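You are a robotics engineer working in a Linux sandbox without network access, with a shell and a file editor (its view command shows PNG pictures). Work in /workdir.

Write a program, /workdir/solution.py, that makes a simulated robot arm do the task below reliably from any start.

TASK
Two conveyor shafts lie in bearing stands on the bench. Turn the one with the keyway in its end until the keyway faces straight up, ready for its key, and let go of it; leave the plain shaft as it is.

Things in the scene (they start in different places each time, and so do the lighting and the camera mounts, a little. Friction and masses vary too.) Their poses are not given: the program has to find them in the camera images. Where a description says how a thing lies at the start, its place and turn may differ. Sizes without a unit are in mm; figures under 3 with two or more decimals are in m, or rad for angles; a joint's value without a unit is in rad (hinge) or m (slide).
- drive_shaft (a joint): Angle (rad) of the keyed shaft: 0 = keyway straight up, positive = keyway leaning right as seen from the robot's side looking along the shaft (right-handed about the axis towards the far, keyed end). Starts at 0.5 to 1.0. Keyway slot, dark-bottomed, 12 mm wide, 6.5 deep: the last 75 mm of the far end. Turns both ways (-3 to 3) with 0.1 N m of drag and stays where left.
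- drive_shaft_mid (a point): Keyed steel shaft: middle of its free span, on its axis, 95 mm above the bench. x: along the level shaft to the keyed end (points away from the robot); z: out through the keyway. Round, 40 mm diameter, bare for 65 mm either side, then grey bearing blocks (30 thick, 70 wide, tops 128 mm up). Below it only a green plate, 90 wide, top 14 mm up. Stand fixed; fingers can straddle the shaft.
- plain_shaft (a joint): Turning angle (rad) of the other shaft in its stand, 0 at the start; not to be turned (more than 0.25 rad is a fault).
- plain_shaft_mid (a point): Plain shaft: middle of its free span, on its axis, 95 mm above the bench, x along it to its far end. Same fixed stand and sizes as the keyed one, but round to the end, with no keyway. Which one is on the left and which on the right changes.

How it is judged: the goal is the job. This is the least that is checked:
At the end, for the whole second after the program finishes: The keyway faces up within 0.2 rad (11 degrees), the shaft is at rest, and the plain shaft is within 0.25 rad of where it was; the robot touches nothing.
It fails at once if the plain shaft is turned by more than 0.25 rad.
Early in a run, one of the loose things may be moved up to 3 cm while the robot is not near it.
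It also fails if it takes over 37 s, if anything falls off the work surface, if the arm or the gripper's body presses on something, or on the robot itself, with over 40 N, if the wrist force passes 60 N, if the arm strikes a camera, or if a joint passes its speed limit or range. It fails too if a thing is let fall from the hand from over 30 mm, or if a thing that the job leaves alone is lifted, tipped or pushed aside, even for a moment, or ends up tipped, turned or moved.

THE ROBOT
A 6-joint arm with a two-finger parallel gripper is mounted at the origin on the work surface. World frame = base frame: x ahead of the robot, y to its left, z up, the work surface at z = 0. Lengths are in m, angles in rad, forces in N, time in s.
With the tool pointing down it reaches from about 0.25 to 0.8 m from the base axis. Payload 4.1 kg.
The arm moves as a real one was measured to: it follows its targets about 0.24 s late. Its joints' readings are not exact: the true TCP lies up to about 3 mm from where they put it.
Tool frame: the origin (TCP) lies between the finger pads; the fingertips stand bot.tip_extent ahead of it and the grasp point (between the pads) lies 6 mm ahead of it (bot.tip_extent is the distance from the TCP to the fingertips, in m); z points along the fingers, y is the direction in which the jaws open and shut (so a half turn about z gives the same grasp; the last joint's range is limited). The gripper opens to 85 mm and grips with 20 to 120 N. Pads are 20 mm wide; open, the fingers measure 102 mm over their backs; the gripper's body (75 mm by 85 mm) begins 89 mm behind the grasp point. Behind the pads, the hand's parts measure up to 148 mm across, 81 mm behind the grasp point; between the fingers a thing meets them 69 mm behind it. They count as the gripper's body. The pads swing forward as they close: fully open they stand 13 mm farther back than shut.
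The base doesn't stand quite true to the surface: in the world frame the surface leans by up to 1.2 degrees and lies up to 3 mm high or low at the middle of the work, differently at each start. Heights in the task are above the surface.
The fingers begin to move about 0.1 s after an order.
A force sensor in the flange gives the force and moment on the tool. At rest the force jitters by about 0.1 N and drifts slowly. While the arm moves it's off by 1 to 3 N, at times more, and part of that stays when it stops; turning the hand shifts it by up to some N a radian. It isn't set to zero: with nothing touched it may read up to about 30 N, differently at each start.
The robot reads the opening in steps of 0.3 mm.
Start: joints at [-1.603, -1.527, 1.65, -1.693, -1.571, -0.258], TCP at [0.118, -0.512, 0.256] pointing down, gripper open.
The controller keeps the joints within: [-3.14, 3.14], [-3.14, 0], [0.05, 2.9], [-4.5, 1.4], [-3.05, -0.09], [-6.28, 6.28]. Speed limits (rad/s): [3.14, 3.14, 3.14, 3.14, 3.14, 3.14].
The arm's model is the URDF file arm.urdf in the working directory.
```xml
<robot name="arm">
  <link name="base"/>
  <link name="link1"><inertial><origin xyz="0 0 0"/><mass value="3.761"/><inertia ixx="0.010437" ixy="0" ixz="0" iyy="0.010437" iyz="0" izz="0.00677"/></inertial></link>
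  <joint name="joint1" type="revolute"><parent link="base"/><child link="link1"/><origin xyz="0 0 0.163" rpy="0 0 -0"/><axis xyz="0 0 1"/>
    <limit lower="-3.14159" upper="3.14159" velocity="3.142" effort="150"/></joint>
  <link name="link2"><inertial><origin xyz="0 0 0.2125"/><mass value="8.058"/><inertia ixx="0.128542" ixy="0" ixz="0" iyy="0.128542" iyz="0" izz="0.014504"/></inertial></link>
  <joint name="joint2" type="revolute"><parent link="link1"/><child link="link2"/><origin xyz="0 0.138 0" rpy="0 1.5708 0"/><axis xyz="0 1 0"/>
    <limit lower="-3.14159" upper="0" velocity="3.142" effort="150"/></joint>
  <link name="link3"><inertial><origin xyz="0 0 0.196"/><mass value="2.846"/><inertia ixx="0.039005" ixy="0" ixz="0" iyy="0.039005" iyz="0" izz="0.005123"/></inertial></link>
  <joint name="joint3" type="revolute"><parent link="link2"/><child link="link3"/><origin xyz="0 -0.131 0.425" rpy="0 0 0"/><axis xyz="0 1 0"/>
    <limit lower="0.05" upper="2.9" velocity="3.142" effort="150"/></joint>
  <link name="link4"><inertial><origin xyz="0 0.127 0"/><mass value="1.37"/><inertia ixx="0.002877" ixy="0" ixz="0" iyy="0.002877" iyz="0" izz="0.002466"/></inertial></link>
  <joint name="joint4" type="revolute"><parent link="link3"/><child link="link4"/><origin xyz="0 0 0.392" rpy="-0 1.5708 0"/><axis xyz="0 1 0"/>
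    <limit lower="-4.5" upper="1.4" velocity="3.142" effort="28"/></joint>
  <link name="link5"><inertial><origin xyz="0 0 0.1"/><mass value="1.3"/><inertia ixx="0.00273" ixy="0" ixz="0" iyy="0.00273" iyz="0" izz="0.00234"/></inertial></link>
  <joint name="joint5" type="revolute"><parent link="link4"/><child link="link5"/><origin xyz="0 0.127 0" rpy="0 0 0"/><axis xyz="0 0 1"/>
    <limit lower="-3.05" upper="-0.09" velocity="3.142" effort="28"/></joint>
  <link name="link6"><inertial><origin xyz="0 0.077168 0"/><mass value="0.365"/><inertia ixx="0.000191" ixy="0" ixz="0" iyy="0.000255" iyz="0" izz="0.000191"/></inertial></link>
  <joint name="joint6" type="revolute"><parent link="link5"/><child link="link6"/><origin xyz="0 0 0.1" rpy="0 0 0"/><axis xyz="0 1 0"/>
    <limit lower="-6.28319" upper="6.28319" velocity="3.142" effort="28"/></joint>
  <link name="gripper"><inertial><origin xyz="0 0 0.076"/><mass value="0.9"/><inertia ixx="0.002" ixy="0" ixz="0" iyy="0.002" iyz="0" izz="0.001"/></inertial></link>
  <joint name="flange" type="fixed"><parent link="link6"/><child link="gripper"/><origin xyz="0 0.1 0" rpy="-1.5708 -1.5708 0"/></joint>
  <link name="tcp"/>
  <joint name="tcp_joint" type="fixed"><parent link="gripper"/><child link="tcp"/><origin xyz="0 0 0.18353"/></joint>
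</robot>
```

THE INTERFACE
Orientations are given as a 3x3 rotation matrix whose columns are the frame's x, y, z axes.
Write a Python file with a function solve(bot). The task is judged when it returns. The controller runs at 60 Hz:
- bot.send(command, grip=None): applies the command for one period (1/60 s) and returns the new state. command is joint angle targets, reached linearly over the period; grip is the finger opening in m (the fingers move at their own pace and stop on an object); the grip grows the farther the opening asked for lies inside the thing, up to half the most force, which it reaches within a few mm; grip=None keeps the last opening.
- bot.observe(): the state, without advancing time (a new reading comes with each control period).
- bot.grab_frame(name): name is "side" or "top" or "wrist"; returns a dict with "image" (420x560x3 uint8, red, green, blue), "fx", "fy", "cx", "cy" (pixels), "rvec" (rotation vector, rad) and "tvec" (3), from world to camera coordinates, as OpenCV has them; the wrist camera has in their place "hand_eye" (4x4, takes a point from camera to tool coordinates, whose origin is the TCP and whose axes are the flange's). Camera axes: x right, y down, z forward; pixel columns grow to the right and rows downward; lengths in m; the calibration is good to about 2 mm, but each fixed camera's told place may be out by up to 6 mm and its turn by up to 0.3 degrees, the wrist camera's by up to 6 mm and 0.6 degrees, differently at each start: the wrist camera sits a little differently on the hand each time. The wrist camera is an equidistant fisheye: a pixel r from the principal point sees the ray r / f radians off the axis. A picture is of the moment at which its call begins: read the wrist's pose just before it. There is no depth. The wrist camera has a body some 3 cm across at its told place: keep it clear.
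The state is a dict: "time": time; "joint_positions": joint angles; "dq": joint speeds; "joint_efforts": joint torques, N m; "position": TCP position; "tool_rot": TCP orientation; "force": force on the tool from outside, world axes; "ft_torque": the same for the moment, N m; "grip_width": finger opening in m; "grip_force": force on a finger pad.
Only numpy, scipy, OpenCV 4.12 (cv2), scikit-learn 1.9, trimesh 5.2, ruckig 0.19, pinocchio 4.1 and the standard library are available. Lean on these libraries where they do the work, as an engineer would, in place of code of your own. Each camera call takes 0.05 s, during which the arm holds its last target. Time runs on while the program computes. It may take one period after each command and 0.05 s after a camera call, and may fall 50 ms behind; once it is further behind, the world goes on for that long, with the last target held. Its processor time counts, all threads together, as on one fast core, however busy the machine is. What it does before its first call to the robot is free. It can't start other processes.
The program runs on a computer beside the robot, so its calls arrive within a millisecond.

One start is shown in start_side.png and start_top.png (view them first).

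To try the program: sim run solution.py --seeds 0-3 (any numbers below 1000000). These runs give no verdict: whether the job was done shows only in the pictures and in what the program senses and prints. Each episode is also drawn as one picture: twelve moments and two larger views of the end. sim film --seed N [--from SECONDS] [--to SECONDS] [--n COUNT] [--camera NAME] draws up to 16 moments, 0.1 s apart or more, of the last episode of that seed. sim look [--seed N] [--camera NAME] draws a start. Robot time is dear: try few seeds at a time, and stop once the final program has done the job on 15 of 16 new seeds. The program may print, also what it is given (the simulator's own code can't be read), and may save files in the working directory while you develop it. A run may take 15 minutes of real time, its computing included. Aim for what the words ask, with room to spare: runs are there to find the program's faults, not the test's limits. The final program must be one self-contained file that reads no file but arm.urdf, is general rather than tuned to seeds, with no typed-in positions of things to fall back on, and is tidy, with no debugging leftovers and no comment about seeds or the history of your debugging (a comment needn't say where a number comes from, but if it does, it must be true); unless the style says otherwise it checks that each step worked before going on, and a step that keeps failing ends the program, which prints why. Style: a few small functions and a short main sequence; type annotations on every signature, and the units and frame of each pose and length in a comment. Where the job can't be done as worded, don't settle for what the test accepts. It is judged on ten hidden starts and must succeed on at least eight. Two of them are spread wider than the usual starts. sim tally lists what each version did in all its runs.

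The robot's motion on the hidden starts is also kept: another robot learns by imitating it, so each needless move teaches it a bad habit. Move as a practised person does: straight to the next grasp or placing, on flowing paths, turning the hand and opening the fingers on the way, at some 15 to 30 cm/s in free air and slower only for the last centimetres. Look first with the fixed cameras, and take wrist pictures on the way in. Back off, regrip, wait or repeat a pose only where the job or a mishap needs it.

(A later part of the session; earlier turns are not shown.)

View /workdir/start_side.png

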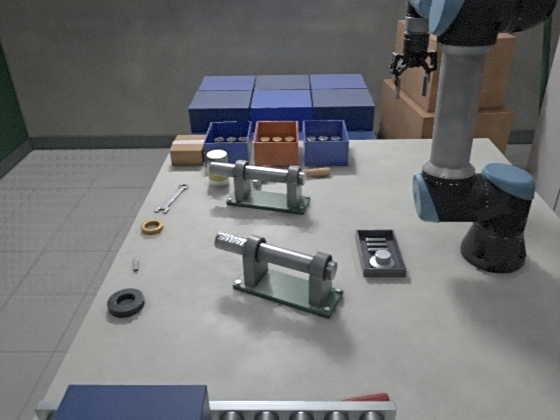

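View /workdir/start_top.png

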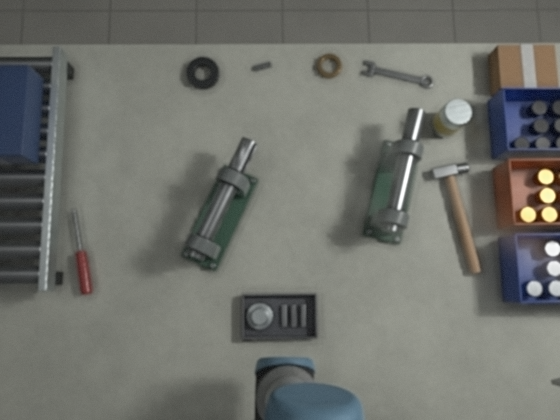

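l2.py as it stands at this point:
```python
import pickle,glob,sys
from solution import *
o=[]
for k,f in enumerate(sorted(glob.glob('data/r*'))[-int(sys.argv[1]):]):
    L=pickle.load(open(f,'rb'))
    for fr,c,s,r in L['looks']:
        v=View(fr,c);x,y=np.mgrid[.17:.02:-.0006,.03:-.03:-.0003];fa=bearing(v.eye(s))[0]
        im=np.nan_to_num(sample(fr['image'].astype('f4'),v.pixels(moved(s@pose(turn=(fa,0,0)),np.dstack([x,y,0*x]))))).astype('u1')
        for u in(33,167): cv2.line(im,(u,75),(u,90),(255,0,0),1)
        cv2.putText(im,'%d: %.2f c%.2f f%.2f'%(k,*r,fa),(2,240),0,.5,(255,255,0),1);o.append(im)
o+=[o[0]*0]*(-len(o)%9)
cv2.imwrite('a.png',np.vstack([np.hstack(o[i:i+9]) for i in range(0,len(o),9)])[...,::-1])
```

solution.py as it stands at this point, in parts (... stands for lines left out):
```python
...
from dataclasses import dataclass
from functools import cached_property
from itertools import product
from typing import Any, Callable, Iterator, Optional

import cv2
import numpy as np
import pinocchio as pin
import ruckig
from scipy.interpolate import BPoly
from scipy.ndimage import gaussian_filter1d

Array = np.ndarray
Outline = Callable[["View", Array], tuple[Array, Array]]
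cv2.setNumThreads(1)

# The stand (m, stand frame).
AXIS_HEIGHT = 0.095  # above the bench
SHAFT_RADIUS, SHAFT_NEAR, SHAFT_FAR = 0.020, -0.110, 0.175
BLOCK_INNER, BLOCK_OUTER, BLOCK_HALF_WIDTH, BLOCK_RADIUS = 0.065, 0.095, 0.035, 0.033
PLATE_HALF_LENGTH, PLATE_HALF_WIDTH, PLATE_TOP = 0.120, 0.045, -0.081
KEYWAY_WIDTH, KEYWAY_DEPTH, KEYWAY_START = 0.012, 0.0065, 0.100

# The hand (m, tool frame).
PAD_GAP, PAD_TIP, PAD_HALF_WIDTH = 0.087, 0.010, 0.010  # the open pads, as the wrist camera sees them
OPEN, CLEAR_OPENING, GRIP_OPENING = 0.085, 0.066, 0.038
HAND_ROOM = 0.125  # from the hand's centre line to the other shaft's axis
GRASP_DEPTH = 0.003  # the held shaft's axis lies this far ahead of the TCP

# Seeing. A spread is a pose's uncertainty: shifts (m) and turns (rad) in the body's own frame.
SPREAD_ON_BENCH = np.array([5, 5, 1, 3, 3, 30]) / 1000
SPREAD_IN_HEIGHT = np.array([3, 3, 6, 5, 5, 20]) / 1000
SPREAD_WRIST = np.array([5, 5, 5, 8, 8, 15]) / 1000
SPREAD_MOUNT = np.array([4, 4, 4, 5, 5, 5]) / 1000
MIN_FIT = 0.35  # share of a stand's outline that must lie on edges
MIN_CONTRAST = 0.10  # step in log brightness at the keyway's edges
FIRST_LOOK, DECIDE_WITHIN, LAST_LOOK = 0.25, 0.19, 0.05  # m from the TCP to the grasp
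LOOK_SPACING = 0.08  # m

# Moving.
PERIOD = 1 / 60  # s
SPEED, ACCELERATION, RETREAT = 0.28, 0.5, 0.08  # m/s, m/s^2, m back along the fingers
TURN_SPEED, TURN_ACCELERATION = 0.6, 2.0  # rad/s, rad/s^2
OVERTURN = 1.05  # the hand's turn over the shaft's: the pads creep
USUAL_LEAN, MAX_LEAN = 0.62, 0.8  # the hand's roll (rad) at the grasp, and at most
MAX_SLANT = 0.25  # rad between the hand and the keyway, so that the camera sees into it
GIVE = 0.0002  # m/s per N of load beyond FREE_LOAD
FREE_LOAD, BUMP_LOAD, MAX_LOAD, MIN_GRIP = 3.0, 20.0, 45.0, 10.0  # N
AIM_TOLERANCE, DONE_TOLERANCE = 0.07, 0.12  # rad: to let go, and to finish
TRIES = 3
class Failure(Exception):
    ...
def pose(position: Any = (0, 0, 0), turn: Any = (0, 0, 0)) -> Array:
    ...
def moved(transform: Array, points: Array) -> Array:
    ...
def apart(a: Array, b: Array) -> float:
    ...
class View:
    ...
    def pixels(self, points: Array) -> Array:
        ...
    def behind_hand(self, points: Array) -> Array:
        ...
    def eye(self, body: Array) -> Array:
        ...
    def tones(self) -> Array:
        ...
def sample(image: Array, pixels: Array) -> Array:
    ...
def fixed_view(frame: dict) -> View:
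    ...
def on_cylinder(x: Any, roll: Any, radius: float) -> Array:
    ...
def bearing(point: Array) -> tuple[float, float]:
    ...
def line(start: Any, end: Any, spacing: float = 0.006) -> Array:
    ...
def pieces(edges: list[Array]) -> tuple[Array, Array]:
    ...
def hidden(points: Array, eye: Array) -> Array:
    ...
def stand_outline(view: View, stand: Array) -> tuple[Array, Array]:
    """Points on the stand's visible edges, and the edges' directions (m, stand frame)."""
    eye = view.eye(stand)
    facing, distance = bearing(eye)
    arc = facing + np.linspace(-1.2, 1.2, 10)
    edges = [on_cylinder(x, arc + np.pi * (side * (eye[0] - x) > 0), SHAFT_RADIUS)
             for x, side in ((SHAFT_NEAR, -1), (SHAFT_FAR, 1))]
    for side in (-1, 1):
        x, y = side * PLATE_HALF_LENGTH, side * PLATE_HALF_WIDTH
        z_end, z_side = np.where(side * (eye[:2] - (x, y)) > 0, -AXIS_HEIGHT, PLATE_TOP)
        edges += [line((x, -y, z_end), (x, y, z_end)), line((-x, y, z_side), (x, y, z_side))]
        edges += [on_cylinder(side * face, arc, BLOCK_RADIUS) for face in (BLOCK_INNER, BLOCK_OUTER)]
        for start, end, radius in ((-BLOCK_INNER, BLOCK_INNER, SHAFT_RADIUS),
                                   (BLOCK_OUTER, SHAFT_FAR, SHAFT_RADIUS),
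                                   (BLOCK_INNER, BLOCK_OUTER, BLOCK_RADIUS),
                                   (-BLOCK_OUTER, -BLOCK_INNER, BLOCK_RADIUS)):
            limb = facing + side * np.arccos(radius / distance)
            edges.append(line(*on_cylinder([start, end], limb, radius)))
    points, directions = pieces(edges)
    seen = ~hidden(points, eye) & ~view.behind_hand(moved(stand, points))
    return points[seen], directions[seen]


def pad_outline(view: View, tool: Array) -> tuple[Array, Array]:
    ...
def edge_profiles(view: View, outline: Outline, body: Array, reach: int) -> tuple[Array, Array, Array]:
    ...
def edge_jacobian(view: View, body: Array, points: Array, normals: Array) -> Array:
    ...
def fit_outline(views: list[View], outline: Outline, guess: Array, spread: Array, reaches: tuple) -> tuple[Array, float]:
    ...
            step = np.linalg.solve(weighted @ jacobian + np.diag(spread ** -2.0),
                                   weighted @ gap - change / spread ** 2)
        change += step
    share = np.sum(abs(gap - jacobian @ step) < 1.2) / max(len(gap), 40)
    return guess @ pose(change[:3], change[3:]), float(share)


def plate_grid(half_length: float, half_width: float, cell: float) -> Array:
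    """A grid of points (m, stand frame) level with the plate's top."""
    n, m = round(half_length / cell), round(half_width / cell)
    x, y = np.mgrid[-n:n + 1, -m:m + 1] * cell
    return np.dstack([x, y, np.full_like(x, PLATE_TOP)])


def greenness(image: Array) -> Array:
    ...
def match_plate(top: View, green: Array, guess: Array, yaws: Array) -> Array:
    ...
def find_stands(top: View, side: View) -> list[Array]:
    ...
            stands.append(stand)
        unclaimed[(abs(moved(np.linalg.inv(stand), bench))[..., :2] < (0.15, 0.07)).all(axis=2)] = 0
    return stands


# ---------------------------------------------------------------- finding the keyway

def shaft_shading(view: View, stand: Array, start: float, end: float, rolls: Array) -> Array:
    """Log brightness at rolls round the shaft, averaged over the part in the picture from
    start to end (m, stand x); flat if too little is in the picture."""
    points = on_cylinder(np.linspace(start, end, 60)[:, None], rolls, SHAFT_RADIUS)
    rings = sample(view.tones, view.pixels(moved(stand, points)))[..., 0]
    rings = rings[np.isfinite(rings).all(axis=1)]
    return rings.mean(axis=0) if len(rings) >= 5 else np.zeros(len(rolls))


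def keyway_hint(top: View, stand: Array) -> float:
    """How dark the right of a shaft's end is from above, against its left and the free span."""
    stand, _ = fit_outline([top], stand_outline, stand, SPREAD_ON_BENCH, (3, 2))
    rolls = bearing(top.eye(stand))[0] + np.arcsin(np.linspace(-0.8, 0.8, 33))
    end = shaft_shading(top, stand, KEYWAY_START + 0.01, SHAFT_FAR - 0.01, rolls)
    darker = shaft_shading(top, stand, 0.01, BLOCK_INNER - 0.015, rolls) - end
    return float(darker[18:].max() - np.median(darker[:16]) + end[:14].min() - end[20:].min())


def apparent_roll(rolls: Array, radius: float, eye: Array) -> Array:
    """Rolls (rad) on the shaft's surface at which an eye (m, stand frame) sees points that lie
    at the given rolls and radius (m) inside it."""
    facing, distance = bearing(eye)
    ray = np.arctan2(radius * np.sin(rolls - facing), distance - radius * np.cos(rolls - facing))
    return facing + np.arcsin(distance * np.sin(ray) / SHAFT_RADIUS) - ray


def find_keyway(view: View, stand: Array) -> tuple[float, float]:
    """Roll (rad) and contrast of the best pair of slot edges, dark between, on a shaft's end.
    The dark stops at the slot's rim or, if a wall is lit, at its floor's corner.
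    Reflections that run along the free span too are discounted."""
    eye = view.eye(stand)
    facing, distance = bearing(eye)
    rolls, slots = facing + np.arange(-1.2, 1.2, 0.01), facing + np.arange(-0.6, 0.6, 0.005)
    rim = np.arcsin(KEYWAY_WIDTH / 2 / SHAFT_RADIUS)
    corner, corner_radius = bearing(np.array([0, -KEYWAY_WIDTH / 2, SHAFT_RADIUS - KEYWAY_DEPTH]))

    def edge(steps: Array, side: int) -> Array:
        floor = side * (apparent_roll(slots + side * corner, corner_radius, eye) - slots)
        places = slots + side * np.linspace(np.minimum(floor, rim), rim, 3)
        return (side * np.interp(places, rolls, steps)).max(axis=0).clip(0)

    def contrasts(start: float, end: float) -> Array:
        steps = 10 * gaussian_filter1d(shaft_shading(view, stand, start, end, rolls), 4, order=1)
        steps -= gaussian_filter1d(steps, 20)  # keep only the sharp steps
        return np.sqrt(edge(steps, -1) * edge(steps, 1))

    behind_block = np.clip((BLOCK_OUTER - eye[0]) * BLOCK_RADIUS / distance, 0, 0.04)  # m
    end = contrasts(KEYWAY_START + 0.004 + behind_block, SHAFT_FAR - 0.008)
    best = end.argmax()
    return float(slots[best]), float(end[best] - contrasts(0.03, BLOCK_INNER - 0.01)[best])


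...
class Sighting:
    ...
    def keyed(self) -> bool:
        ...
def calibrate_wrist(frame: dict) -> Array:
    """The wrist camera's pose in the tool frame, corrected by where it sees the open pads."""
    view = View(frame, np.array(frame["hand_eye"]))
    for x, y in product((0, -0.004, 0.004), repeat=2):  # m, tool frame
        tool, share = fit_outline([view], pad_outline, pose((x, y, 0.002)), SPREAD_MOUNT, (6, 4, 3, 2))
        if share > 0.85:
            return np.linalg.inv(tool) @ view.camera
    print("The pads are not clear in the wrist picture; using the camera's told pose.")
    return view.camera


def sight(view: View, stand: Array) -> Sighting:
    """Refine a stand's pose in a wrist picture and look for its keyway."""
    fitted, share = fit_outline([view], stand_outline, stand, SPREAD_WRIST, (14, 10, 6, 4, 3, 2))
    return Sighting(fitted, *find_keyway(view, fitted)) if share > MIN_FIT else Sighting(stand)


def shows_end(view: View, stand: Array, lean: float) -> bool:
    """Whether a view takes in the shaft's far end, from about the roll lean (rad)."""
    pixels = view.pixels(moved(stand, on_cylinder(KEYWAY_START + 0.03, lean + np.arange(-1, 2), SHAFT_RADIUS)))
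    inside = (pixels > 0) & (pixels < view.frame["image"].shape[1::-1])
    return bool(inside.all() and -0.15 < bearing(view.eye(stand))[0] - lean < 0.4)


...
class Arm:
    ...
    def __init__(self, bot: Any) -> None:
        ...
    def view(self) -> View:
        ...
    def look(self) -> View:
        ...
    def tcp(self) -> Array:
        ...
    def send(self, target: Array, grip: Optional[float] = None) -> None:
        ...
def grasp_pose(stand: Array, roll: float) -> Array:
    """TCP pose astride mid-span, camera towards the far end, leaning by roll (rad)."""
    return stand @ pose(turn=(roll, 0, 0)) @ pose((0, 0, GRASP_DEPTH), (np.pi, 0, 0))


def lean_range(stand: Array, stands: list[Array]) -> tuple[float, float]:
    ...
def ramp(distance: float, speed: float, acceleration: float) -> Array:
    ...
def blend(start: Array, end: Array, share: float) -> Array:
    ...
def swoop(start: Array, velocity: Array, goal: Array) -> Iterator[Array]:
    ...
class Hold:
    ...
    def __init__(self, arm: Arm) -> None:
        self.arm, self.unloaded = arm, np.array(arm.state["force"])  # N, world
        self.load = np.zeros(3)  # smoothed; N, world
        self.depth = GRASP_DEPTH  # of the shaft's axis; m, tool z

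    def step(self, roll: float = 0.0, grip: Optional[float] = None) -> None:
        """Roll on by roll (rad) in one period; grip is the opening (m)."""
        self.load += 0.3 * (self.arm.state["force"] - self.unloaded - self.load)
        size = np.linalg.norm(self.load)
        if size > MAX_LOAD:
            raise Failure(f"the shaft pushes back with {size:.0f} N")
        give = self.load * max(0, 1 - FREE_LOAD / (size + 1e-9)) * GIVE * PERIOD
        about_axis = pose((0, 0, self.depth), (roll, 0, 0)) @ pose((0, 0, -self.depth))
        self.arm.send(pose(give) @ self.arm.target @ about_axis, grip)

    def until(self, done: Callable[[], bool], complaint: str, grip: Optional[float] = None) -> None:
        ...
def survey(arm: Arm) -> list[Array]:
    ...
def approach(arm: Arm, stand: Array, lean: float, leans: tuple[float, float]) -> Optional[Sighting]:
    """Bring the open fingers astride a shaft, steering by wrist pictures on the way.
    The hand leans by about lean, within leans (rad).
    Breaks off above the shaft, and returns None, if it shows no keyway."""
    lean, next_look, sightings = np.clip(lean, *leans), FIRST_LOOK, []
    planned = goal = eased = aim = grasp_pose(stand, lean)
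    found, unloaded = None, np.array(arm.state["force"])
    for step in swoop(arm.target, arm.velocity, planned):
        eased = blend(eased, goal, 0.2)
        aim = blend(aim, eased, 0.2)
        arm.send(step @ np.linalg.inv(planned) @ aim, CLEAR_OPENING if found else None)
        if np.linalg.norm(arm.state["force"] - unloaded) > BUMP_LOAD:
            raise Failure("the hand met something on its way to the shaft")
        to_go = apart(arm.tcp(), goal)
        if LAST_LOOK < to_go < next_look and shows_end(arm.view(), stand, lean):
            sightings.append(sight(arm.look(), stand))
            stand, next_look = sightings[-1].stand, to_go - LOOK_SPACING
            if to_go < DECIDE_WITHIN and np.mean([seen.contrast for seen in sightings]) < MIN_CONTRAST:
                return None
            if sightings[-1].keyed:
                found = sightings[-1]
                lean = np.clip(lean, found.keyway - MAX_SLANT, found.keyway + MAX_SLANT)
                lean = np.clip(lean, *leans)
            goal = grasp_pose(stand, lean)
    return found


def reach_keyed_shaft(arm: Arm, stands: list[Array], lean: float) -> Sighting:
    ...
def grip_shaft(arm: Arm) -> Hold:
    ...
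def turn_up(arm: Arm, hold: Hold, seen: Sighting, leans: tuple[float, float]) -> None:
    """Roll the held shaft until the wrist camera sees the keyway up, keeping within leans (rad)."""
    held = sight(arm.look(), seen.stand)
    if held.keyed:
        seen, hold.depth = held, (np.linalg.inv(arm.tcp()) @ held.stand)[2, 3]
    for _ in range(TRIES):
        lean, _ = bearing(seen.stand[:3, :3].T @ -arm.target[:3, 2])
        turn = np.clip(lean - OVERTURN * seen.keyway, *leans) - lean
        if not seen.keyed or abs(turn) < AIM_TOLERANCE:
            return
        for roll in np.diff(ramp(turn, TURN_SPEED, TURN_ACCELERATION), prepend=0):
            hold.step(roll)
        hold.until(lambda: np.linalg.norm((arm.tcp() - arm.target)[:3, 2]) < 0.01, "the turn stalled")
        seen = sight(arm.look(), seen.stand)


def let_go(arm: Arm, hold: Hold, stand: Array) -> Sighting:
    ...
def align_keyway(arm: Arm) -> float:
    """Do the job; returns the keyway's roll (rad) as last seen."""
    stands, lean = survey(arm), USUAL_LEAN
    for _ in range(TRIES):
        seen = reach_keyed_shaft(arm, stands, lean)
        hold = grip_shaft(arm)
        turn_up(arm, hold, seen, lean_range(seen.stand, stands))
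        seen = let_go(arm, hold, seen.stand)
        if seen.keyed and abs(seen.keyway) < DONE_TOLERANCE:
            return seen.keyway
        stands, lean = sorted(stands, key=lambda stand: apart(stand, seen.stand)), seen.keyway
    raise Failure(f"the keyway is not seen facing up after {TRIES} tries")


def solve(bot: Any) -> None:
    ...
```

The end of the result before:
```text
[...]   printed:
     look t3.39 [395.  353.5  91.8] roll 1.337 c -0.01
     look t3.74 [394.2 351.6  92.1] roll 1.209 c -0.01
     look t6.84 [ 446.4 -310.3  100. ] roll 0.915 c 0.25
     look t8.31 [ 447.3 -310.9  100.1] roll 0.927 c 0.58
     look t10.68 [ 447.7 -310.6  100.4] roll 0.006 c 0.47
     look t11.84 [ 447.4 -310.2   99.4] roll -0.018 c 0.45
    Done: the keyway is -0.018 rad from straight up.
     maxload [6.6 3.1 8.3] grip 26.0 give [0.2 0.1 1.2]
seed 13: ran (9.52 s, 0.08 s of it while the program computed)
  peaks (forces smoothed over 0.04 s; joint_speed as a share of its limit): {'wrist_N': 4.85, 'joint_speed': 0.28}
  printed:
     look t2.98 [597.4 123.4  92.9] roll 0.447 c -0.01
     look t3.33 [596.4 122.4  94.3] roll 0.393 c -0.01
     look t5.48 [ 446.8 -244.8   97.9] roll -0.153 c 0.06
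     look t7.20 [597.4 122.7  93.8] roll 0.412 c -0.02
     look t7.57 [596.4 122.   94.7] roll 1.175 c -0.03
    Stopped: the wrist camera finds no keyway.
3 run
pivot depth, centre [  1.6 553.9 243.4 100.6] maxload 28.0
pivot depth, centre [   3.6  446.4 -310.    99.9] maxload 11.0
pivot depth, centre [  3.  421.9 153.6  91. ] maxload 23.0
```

```bash
cd /workdir; sim run dev.py --seeds 13 | grep -v drawn; python l2.py 5; python - <<'E'
import pickle,glob
from solution import *
F=sorted(glob.glob('/workdir/data/r*'));o=[]
for f,I in ((F[-5],(3,4)),(F[-1],(0,1))):
  L=pickle.load(open(f,'rb'))['looks']
  for i in I:
    fr,c,s,r=L[i];v=View(fr,c,.039);im=cv2.warpAffine(fr['image'],np.array([[3,0,-500.],[0,3,0]]),(900,700),flags=cv2.INTER_CUBIC)
    for p in v.pixels(moved(s,stand_outline(v,s)[0])): cv2.circle(im,tuple(np.round(3*p-(500,0)).astype(int)),1,(255,0,0),-1)
    o.append(im)
cv2.imwrite('b.png',np.vstack([np.hstack(o[:2]),np.hstack(o[2:])])[...,::-1])
E
```

View /workdir/a.png

View /workdir/b.png

```text
seed 13: ran (8.88 s, 0.1 s of it while the program computed)
  peaks (forces smoothed over 0.04 s; joint_speed as a share of its limit): {'wrist_N': 19.72, 'joint_speed': 0.28}
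  printed:
     look t1.73 [ 447.3 -243.8   93.2] roll 1.019 c 0.14
     look t2.13 [ 446.8 -243.5   93.6] roll 1.008 c 0.27
     look t2.50 [ 446.7 -244.1   94.9] roll 0.999 c 0.45
     look t3.90 [ 446.6 -245.1   96.5] roll 0.980 c 0.41
     look t6.37 [ 446.8 -244.    96.8] roll -0.014 c 0.52
     look t7.53 [ 446.9 -244.2   95.8] roll -0.025 c 0.51
    Done: the keyway is -0.025 rad from straight up.
     maxload [ 8.7  8.5 11.1] grip 27.0 give [ 0.4 -0.1  1.5]
1 run
```

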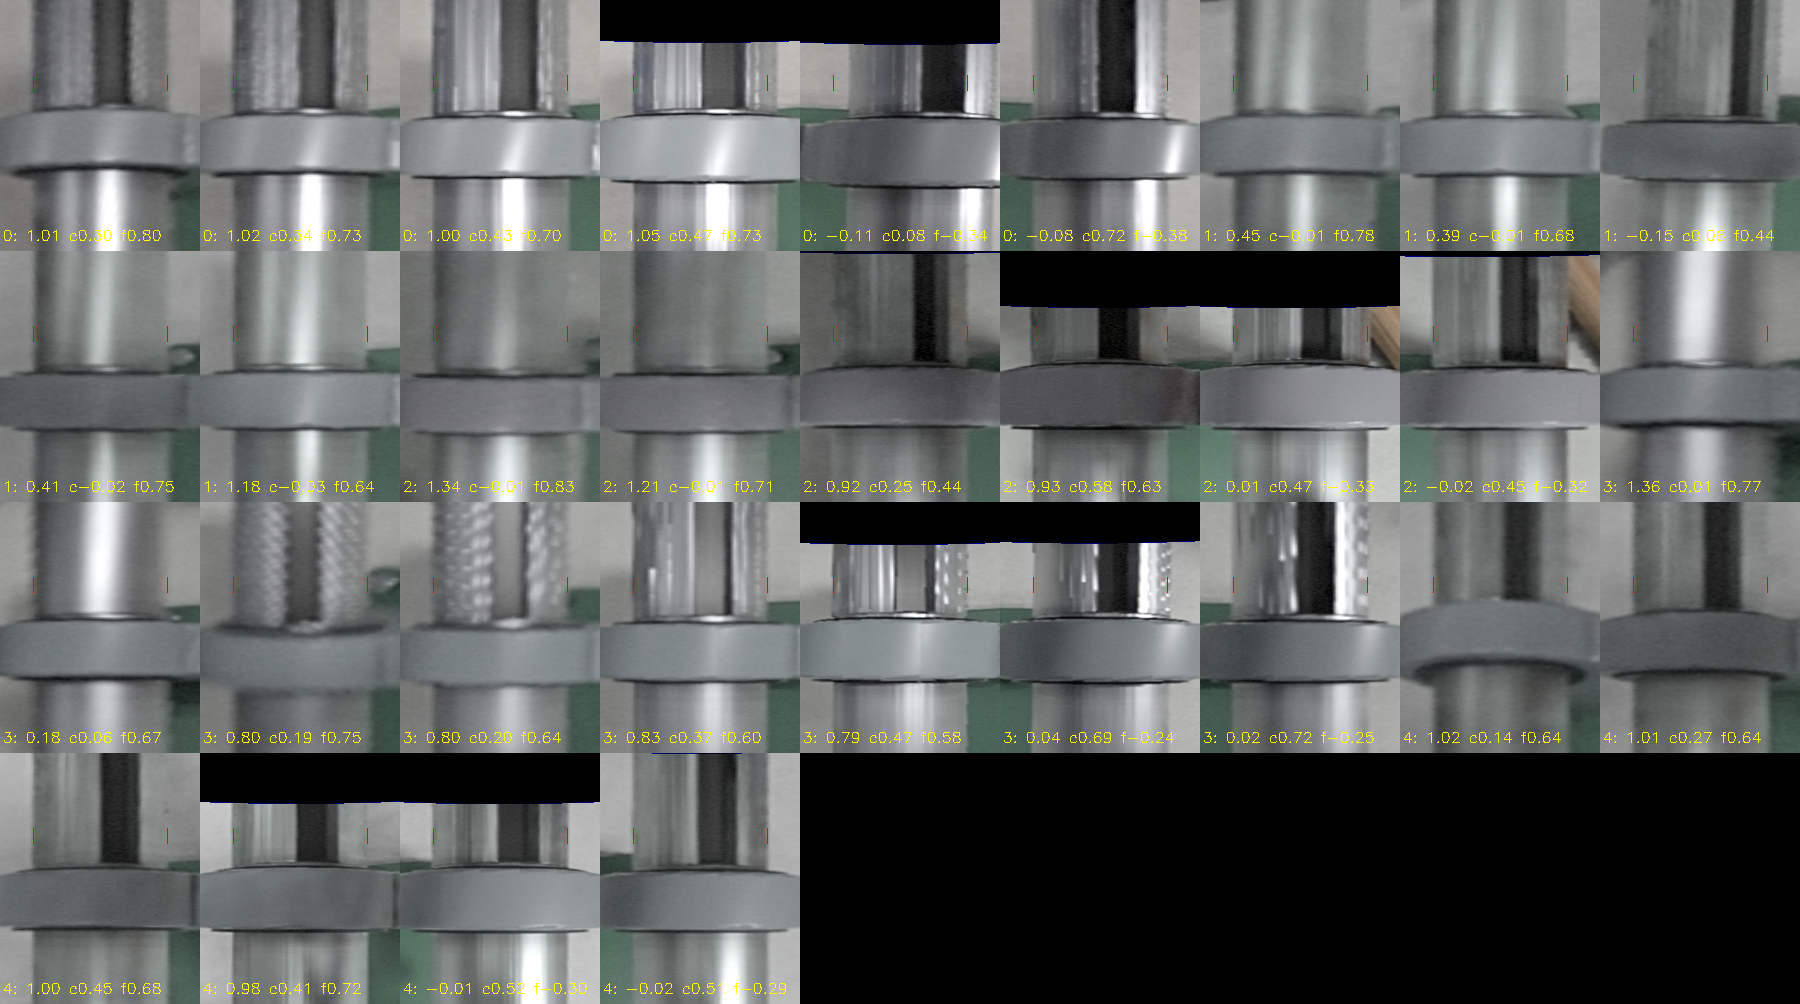

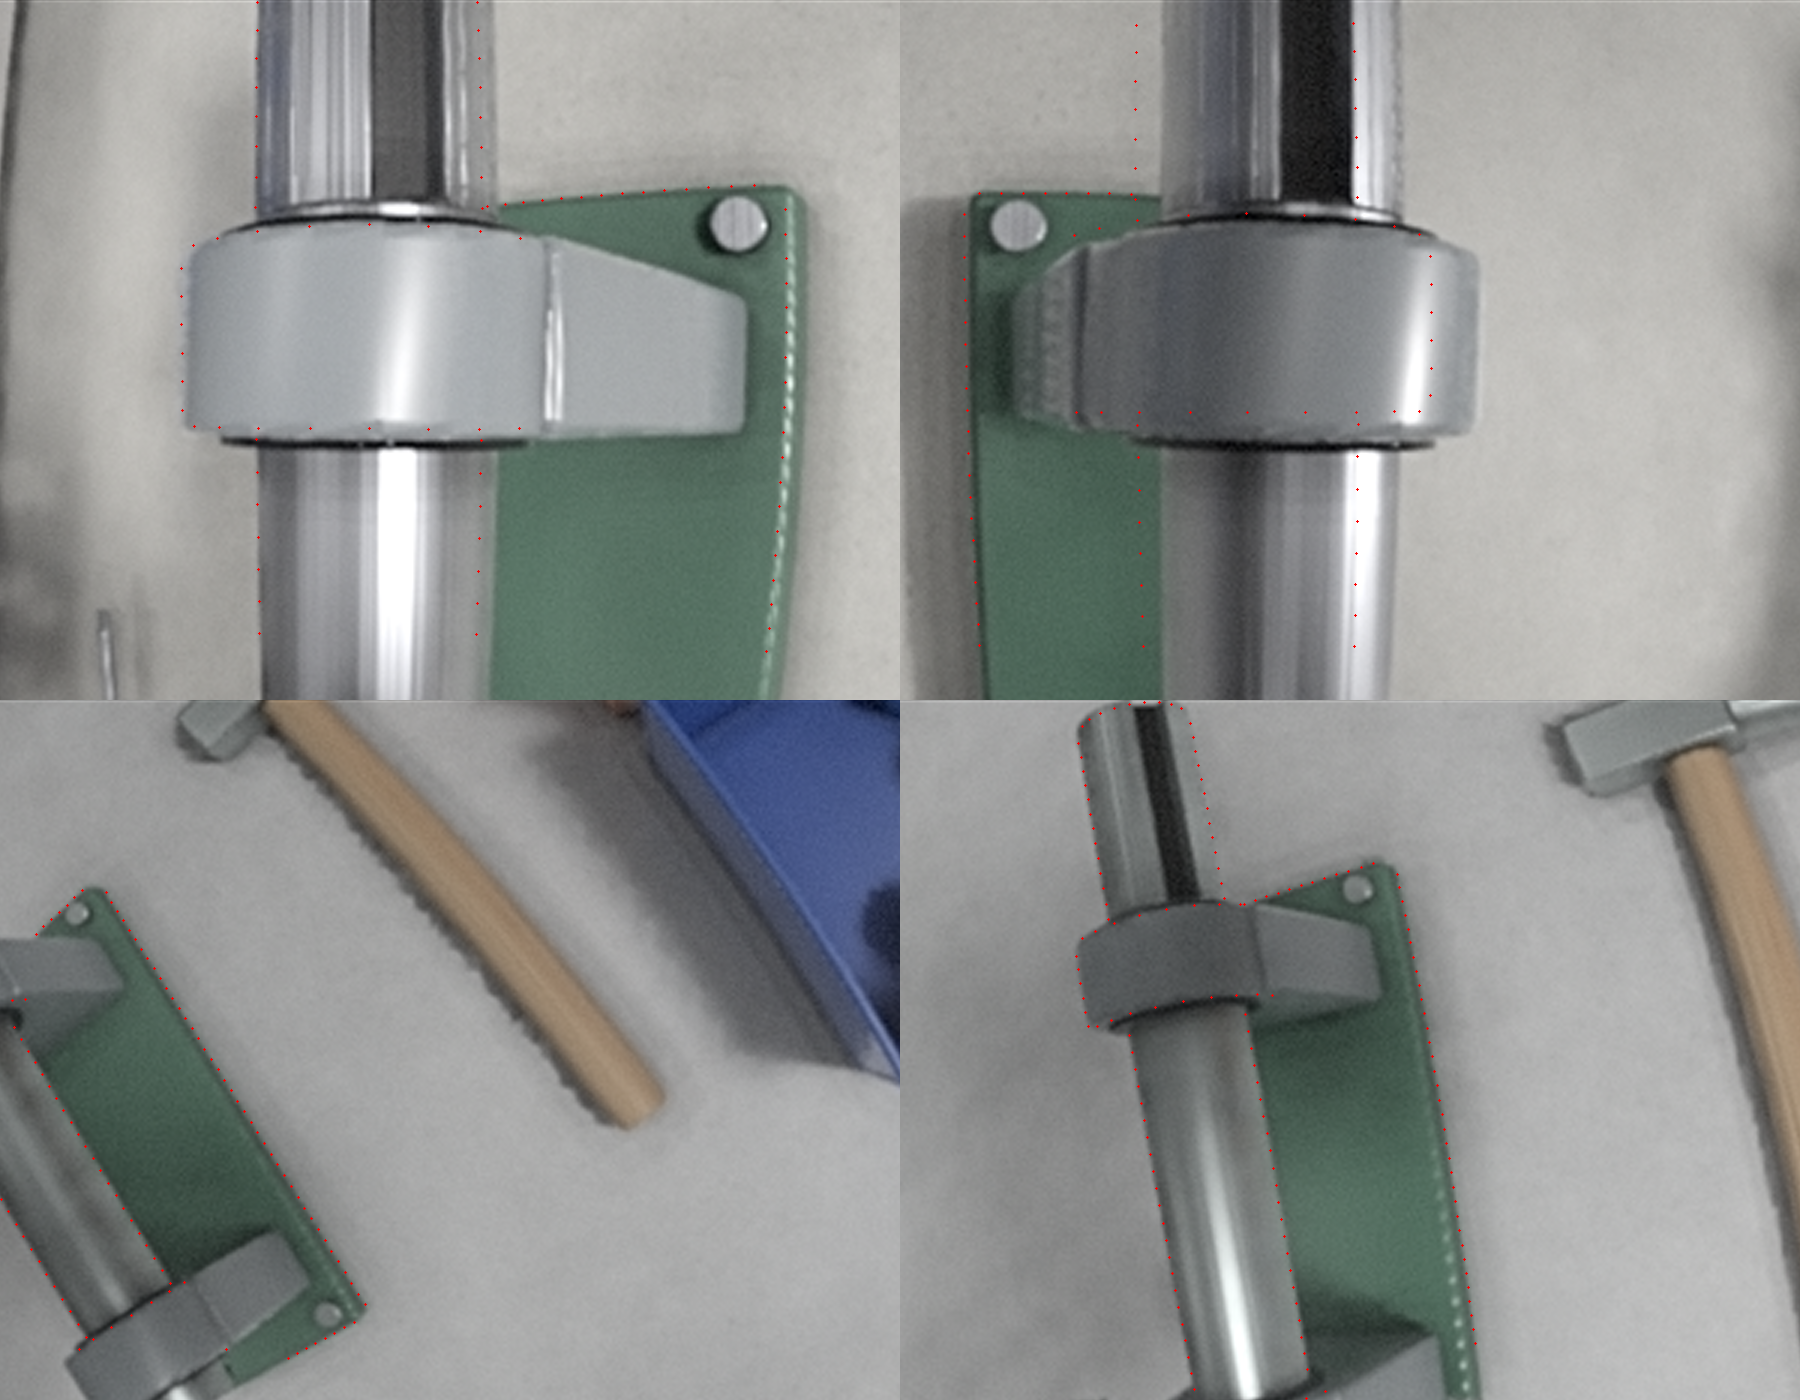

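```bash
cd /workdir; python - <<'E'
s=open('solution.py').read()
def between(a,b,new):
    global s
    i=s.index(a);j=s.index(b,i);s=s[:i]+new+s[j:]
def rep(a,b):
    global s
    assert a in s,a
    s=s.replace(a,b)
rep("def plate_grid(",'''def slide_stand(view: View, guess: Array, spread: Array) -> Array:
    """The stand's pose, shifted by up to twice its spread (m), that lays the whole outline on edges.
    Strong edges count little more than faint ones, so that glints do not draw it."""
    reach = 18  # px
    points, normals, gradient = edge_profiles(view, stand_outline, guess, reach)
    crests = np.tanh(gradient / 0.2) * (gradient >= maximum_filter1d(gradient, 7, axis=1))
    support = 4 * gaussian_filter1d(crests, 1.6, axis=1)
    trials = np.mgrid[-2:2:17j, -2:2:17j, -2:2:17j].reshape(3, -1).T
    shifts = trials * spread[:3] @ edge_jacobian(view, guess, points, normals)[:, :3].T
    index = np.clip(2 * (shifts + reach) + 0.5, 0, 4 * reach).astype(int)
    scores = support[np.arange(len(points)), index].sum(axis=1) - (trials ** 2).sum(axis=1)
    return guess @ pose(trials[scores.argmax()] * spread[:3])


def plate_grid(''')
rep("import gaussian_filter1d","import gaussian_filter1d, maximum_filter1d")
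rep("def sight(view: View, stand: Array)","def sight(view: View, stand: Array, spread: Array = SPREAD_TRACKED)")
rep("stand_outline, stand, SPREAD_WRIST, (14, 10, 6, 4, 3, 2))","stand_outline, slide_stand(view, stand, spread), spread, (3, 3, 2))")
rep("SPREAD_WRIST = np.array([5, 5, 5, 8, 8, 15]) / 1000","SPREAD_SURVEYED = np.array([7, 6, 7, 10, 10, 15]) / 1000\nSPREAD_TRACKED = np.array([2, 2, 2, 4, 4, 6]) / 1000")
rep("sightings.append(sight(arm.look(), stand))","sightings.append(sight(arm.look(), stand, SPREAD_TRACKED if found else SPREAD_SURVEYED))")
rep("steps -= gaussian_filter1d(steps, 20)  # keep only the sharp steps","steps -= 0.6 * gaussian_filter1d(steps, 20)  # favour sharp steps")
rep("MIN_CONTRAST = 0.10","MIN_CONTRAST = 0.12")
open('solution.py','w').write(s)
E
cat > t9.py <<'E'
import pickle,glob,sys,time
from solution import *
rng=np.random.default_rng(0);tt=[]
for f in sorted(glob.glob('data/r*'))[-int(sys.argv[1]):]:
    L=pickle.load(open(f,'rb'));R=[]
    for rep in range(6):
      p=None;o=[];found=False
      for fr,c,s,r in L['looks']:
        if p is None or apart(p,s)>.05:p=s@pose(rng.uniform(-8,8,3)/1e3,rng.uniform(-.015,.015,3));found=False
        v=View(fr,c);fa,d=bearing(v.eye(s));v.opening=.039 if d<.19 else .066 if d<.3 else .085
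        t=time.process_time();g=sight(v,p,SPREAD_TRACKED if found else SPREAD_SURVEYED);tt.append(time.process_time()-t);p=g.stand;found|=g.keyed
        o.append([*p[1:3,3]*1e3,g.keyway,g.contrast])
      R.append(o)
    m=np.median(R,0);e=np.ptp(R,axis=0)
    print(' | '.join('%.0f %.1f~%.0f %.2f~%.2f c%.2f'%(a[0],a[1],max(b[:2]),a[2],b[2],a[3]) for a,b in zip(m,e)))
print(np.mean(tt))
E
OMP_NUM_THREADS=1 python t9.py 15
```

```text
-270 90.5~3 0.54~0.05 c0.42 | -271 92.6~2 0.57~0.02 c0.49 | -272 94.8~1 0.07~0.03 c0.58 | -272 92.1~1 0.05~0.04 c0.60
-183 91.3~1 0.52~0.05 c0.27 | -182 92.0~2 0.52~0.02 c0.30 | -182 92.6~3 0.04~0.03 c0.39 | -182 92.6~4 0.00~0.02 c0.33
131 93.8~2 0.77~0.02 c0.35 | 130 95.2~2 0.77~0.03 c0.40 | 129 96.4~1 0.76~0.02 c0.44 | 127 94.6~3 0.04~0.03 c0.60 | 127 93.5~3 -0.02~0.05 c0.61 | 126 92.5~3 -0.01~0.03 c0.60
170 91.3~2 0.85~0.03 c0.19 | 169 90.4~2 0.86~0.02 c0.27 | 167 91.7~4 0.86~0.02 c0.43 | 165 96.3~8 0.08~0.22 c0.69 | 164 96.0~2 0.09~0.04 c0.64
-183 93.1~9 0.52~0.05 c0.25 | -182 93.5~7 0.52~0.05 c0.30 | -182 93.9~5 0.51~0.05 c0.38 | -182 92.8~2 0.01~0.06 c0.47 | -182 93.2~3 -0.00~0.05 c0.39
246 95.5~2 1.01~0.02 c0.34 | 245 94.1~5 1.00~0.04 c0.39 | 243 95.2~3 1.00~0.04 c0.46 | 241 96.9~4 0.97~0.04 c0.43 | 238 97.0~3 0.02~0.55 c0.37 | 237 97.5~7 -0.05~0.06 c0.55 | 237 96.7~12 -0.05~0.02 c0.52 | 240 96.7~9 -0.18~0.15 c0.37 | 240 97.4~10 0.02~0.46 c0.33 | 240 97.9~11 -0.29~0.09 c0.73 | 240 97.4~11 -0.32~0.13 c0.48
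122 94.0~2 1.19~0.05 c0.00 | 121 95.4~1 1.12~0.01 c0.00 | -245 95.7~8 0.78~1.14 c0.05 | 122 94.3~3 1.19~0.03 c-0.01 | 121 95.4~1 1.07~0.01 c-0.01
-307 92.3~2 0.27~0.93 c-0.00 | -308 93.3~4 0.21~0.02 c0.05 | 129 92.3~6 1.03~0.06 c0.43 | 127 91.6~8 1.02~0.06 c0.49 | 125 92.6~6 1.03~0.06 c0.53 | 125 93.7~5 1.02~0.04 c0.62 | 123 97.7~3 0.04~0.05 c0.58 | 123 98.4~4 0.07~0.02 c0.60
352 92.9~4 1.31~0.02 c-0.01 | 351 91.9~2 1.15~0.01 c-0.02 | -310 98.9~5 0.48~0.03 c0.12 | -311 98.8~6 0.88~0.07 c0.21 | -312 100.1~4 -0.01~0.17 c0.42 | -311 98.5~3 0.00~0.07 c0.37
-192 85.6~5 1.26~0.03 c0.03 | -193 85.9~1 1.12~0.02 c0.04 | 159 84.1~5 0.80~0.07 c0.20 | 157 82.5~2 0.81~0.03 c0.27 | 155 83.5~4 0.81~0.02 c0.46 | 155 83.7~3 0.77~0.03 c0.46 | 153 83.9~5 -0.42~0.63 c0.14 | 151 87.6~6 0.05~0.12 c0.63
248 98.9~2 1.00~0.02 c0.34 | 247 98.0~2 1.01~0.02 c0.37 | 246 97.5~3 0.99~0.01 c0.48 | 244 99.1~6 0.98~0.08 c0.54 | 244 99.5~5 -0.01~0.15 c0.78 | 243 102.1~5 -0.08~0.04 c0.81
124 92.5~15 0.44~0.28 c-0.00 | 122 94.5~1 1.21~0.03 c-0.01 | -244 97.6~9 -0.01~1.17 c0.09 | 123 93.6~2 0.43~0.80 c-0.02 | 122 94.9~1 1.18~0.01 c-0.01
354 91.3~4 1.34~0.04 c0.01 | 352 92.1~3 1.22~0.04 c0.01 | -311 101.0~4 0.94~0.04 c0.32 | -311 100.9~2 0.92~0.03 c0.68 | -312 100.2~2 -0.01~0.06 c0.51 | -311 97.9~4 0.01~0.04 c0.50
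-194 91.5~2 1.33~0.04 c0.04 | -196 92.4~1 1.27~0.01 c0.03 | 159 87.7~3 0.80~0.03 c0.22 | 156 88.2~3 0.80~0.02 c0.21 | 154 89.3~3 0.83~0.02 c0.38 | 152 92.8~3 0.80~0.03 c0.49 | 153 91.4~3 0.05~0.07 c0.82 | 153 91.2~5 0.04~0.08 c0.82
-244 93.2~2 1.00~0.03 c0.19 | -244 93.9~2 1.00~0.03 c0.34 | -244 94.9~2 1.00~0.04 c0.52 | -245 96.3~2 0.98~0.02 c0.48 | -245 94.5~4 -0.05~0.07 c0.58 | -245 94.2~3 -0.03~0.03 c0.56
0.035475634600358456
```

```bash
cd /workdir; python - <<'E'
s=open('solution.py').read()
def between(a,b,new):
    global s
    i=s.index(a);j=s.index(b,i);s=s[:i]+new+s[j:]
def rep(a,b):
    global s
    assert a in s,a
    s=s.replace(a,b)
between("def slide_stand","def plate_grid(","")
between("def shaft_shading","def keyway_hint",'''def mean_tones(view: View, points: Array) -> Array:
    """Tones (m, 2) of a grid of points (n, m, 3; metres, world), averaged over the rows that lie
    in the picture; flat if too few do."""
    rows = sample(view.tones, view.pixels(points))
    rows = rows[np.isfinite(rows).all(axis=(1, 2))]
    return rows.mean(axis=0) if len(rows) >= 5 else np.zeros(rows.shape[1:])


def shaft_shading(view: View, stand: Array, start: float, end: float, rolls: Array) -> Array:
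    """Log brightness at rolls (rad) round the shaft, averaged from start to end (m, stand x)."""
    points = on_cylinder(np.linspace(start, end, 60)[:, None], rolls, SHAFT_RADIUS)
    return mean_tones(view, moved(stand, points))[:, 0]


def bare_stretches(eye: Array) -> tuple[tuple[float, float], tuple[float, float]]:
    """Stretches (m, stand x) of the far end and of the free span that the far block does not
    hide from an eye (m, stand frame)."""
    shadow = np.clip((BLOCK_OUTER - eye[0]) * BLOCK_RADIUS / bearing(eye)[1], 0, 0.04)
    return (KEYWAY_START + 0.004 + shadow, SHAFT_FAR - 0.008), (0.025, BLOCK_INNER - 0.01)


def centre_on_shaft(view: View, stand: Array, slack: float) -> Array:
    """The stand's pose, shifted across the line of sight by up to slack (m) until both sides of
    the shaft lie on edges. Edges count for more if it is calm outside them, unlike glints."""
    eye, cell = view.eye(stand), 0.0001  # m
    facing, distance = bearing(eye)
    across, shifts = on_cylinder(0, facing + np.pi / 2, cell), np.arange(-int(slack / cell), int(slack / cell) + 1)
    limb, score = round(SHAFT_RADIUS / np.sqrt(1 - (SHAFT_RADIUS / distance) ** 2) / cell), 0
    for start, end in bare_stretches(eye):
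        grid = np.linspace((start, 0, 0), (end, 0, 0), 30)[:, None] + np.arange(-380, 381)[:, None] * across
        tones = mean_tones(view, moved(stand, grid))
        steps = 10 * np.linalg.norm(gaussian_filter1d(tones, 4, axis=0, order=1), axis=1)
        clutter = maximum_filter1d(steps, 30)
        for side in (-1, 1):
            edge = 380 + shifts + side * limb
            score += np.log(0.3 + steps[edge] / (0.04 + clutter[edge + side * 40]))
    return stand @ pose(across * shifts[np.argmax(score)])


''')
between("    behind_block =","    best = end","    end, span = (contrasts(*stretch) for stretch in bare_stretches(eye))\n")
rep("contrasts(0.03, BLOCK_INNER - 0.01)[best]","span[best]")
rep("    facing, distance = bearing(eye)\n    rolls, slots","    facing, _ = bearing(eye)\n    rolls, slots")
between("def sight(","def shows_end",'''def sight(view: View, stand: Array, slack: float = 0.004) -> Sighting:
    """Look for the keyway in a wrist picture of a stand whose pose is known to within slack (m)."""
    return Sighting(stand, *find_keyway(view, centre_on_shaft(view, stand, slack)))


def locate(view: View, guess: Array) -> Sighting:
    """Refine a stand's pose in a wrist picture that shows most of it, and look for its keyway."""
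    fits = (fit_outline([view], stand_outline, guess, SPREAD_WRIST, (12, 8, 6, 4, 3, 2)),
            fit_outline([view], stand_outline, centre_on_shaft(view, guess, 0.012), SPREAD_WRIST, (7, 5, 4, 3, 2)))
    stand, share = max(fits, key=lambda fit: fit[1])
    return sight(view, stand, 0.002) if share > MIN_FIT else Sighting(guess)


''')
between("SPREAD_SURVEYED =","SPREAD_MOUNT","SPREAD_WRIST = np.array([5, 5, 5, 8, 8, 15]) / 1000\n")
rep("sight(arm.look(), stand, SPREAD_TRACKED if found else SPREAD_SURVEYED)","locate(arm.look(), stand)")
between("    held = sight(","    for _ in range(TRIES)","")
rep("        self.depth = GRASP_DEPTH  # of the shaft's axis; m, tool z\n","");rep("self.depth","GRASP_DEPTH")
open('solution.py','w').write(s)
t=open('t9.py').read()
t=t.replace("g=sight(v,p,SPREAD_TRACKED if found else SPREAD_SURVEYED)","found|=d<.19;g=(sight if found else locate)(v,p)").replace(";found|=g.keyed","")
open('t9.py','w').write(t)
E
OMP_NUM_THREADS=1 python t9.py 15
```

```text
-270 90.8~5 0.53~0.03 c0.41 | -271 92.5~3 0.56~0.01 c0.49 | -271 92.5~3 0.06~0.04 c0.58 | -271 92.5~3 0.07~0.02 c0.58
-182 91.3~2 0.52~0.04 c0.27 | -181 91.4~3 0.52~0.01 c0.30 | -181 91.4~3 0.04~0.02 c0.39 | -181 91.4~3 -0.00~0.04 c0.33
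132 93.4~3 0.77~0.01 c0.35 | 130 94.8~2 0.78~0.02 c0.40 | 129 96.3~0 0.76~0.02 c0.44 | 129 96.3~0 0.06~0.03 c0.57 | 129 96.3~0 -0.01~0.03 c0.59 | 129 96.3~0 0.01~0.03 c0.60
170 91.5~2 0.84~0.01 c0.19 | 168 92.0~3 0.86~0.02 c0.28 | 166 93.9~4 0.84~0.03 c0.42 | 166 93.9~4 0.11~0.06 c0.70 | 166 93.9~4 0.11~0.07 c0.59
-183 92.1~3 0.53~0.03 c0.25 | -181 92.2~4 0.52~0.01 c0.30 | -181 92.2~4 0.51~0.02 c0.39 | -181 92.2~4 0.04~0.04 c0.47 | -181 92.2~4 -0.00~0.04 c0.38
246 95.8~4 1.00~0.02 c0.34 | 243 96.5~3 0.98~0.04 c0.40 | 242 96.6~3 0.99~0.02 c0.47 | 242 96.6~3 0.96~0.03 c0.43 | 242 96.6~3 0.02~0.55 c0.38 | 242 96.6~3 -0.29~0.60 c0.27 | 242 96.6~3 -0.06~0.52 c0.47 | 242 96.6~3 -0.19~0.01 c0.37 | 242 96.6~3 -0.16~0.05 c0.43 | 242 96.6~3 -0.33~0.04 c0.76 | 242 96.6~3 -0.33~0.02 c0.50
122 93.6~3 1.20~0.03 c0.00 | 121 95.1~1 1.12~0.01 c0.01 | -245 97.6~4 0.77~1.14 c0.03 | 123 93.5~3 1.21~0.03 c-0.01 | 121 95.2~1 1.07~0.01 c-0.01
-306 91.8~2 0.71~0.95 c-0.02 | -307 92.9~3 0.21~0.02 c0.05 | 128 93.5~5 1.04~0.05 c0.43 | 125 95.0~4 0.99~0.04 c0.49 | 124 94.1~4 1.00~0.03 c0.56 | 124 94.1~4 0.97~0.03 c0.56 | 124 94.1~4 0.03~0.08 c0.60 | 124 94.1~4 0.07~0.03 c0.58
352 93.3~4 1.31~0.02 c-0.01 | 351 92.1~2 1.15~0.01 c-0.02 | -310 99.6~4 0.47~0.02 c0.13 | -310 99.6~4 0.88~0.05 c0.20 | -310 99.6~4 0.00~0.07 c0.45 | -310 99.6~4 0.00~0.06 c0.36
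-192 85.7~5 1.25~1.18 c0.04 | -193 85.7~1 1.12~0.03 c0.04 | 158 87.3~6 0.77~0.03 c0.20 | 156 83.3~2 0.80~0.02 c0.27 | 155 84.2~1 0.80~0.01 c0.46 | 155 84.2~1 0.79~0.03 c0.45 | 155 84.2~1 0.08~0.08 c0.75 | 155 84.2~1 0.13~0.04 c0.63
248 99.3~1 1.00~0.01 c0.34 | 246 98.8~2 1.01~0.02 c0.38 | 244 99.1~3 0.98~0.03 c0.48 | 244 99.1~3 0.98~0.01 c0.52 | 244 99.1~3 -0.05~0.05 c0.77 | 244 99.1~3 -0.09~0.09 c0.80
123 92.9~3 0.46~0.03 c-0.01 | 122 94.3~2 1.21~0.02 c-0.01 | -244 93.5~6 0.98~0.04 c0.21 | 122 94.4~3 1.22~0.02 c-0.01 | 122 94.9~1 1.18~0.01 c-0.01
353 93.0~6 1.36~0.06 c0.01 | 352 92.3~3 1.22~0.04 c0.01 | -311 101.0~4 0.94~0.04 c0.32 | -311 101.0~4 0.93~0.04 c0.68 | -311 101.0~4 0.00~0.06 c0.52 | -311 101.0~4 0.02~0.07 c0.50
-194 91.9~2 0.18~0.02 c0.06 | -195 92.2~1 1.27~0.01 c0.03 | 158 89.3~3 0.79~0.02 c0.22 | 156 88.5~1 0.80~0.02 c0.21 | 154 89.5~2 0.83~0.01 c0.38 | 154 89.5~2 0.80~0.01 c0.48 | 154 89.5~2 0.05~0.01 c0.79 | 154 89.5~2 0.05~0.03 c0.83
-244 93.1~3 1.01~0.02 c0.18 | -244 94.0~2 1.00~0.03 c0.33 | -244 95.1~2 0.99~0.03 c0.51 | -244 95.1~2 0.98~0.01 c0.47 | -244 95.1~2 -0.04~0.02 c0.57 | -244 95.1~2 -0.04~0.06 c0.55
0.03271764217025089
```

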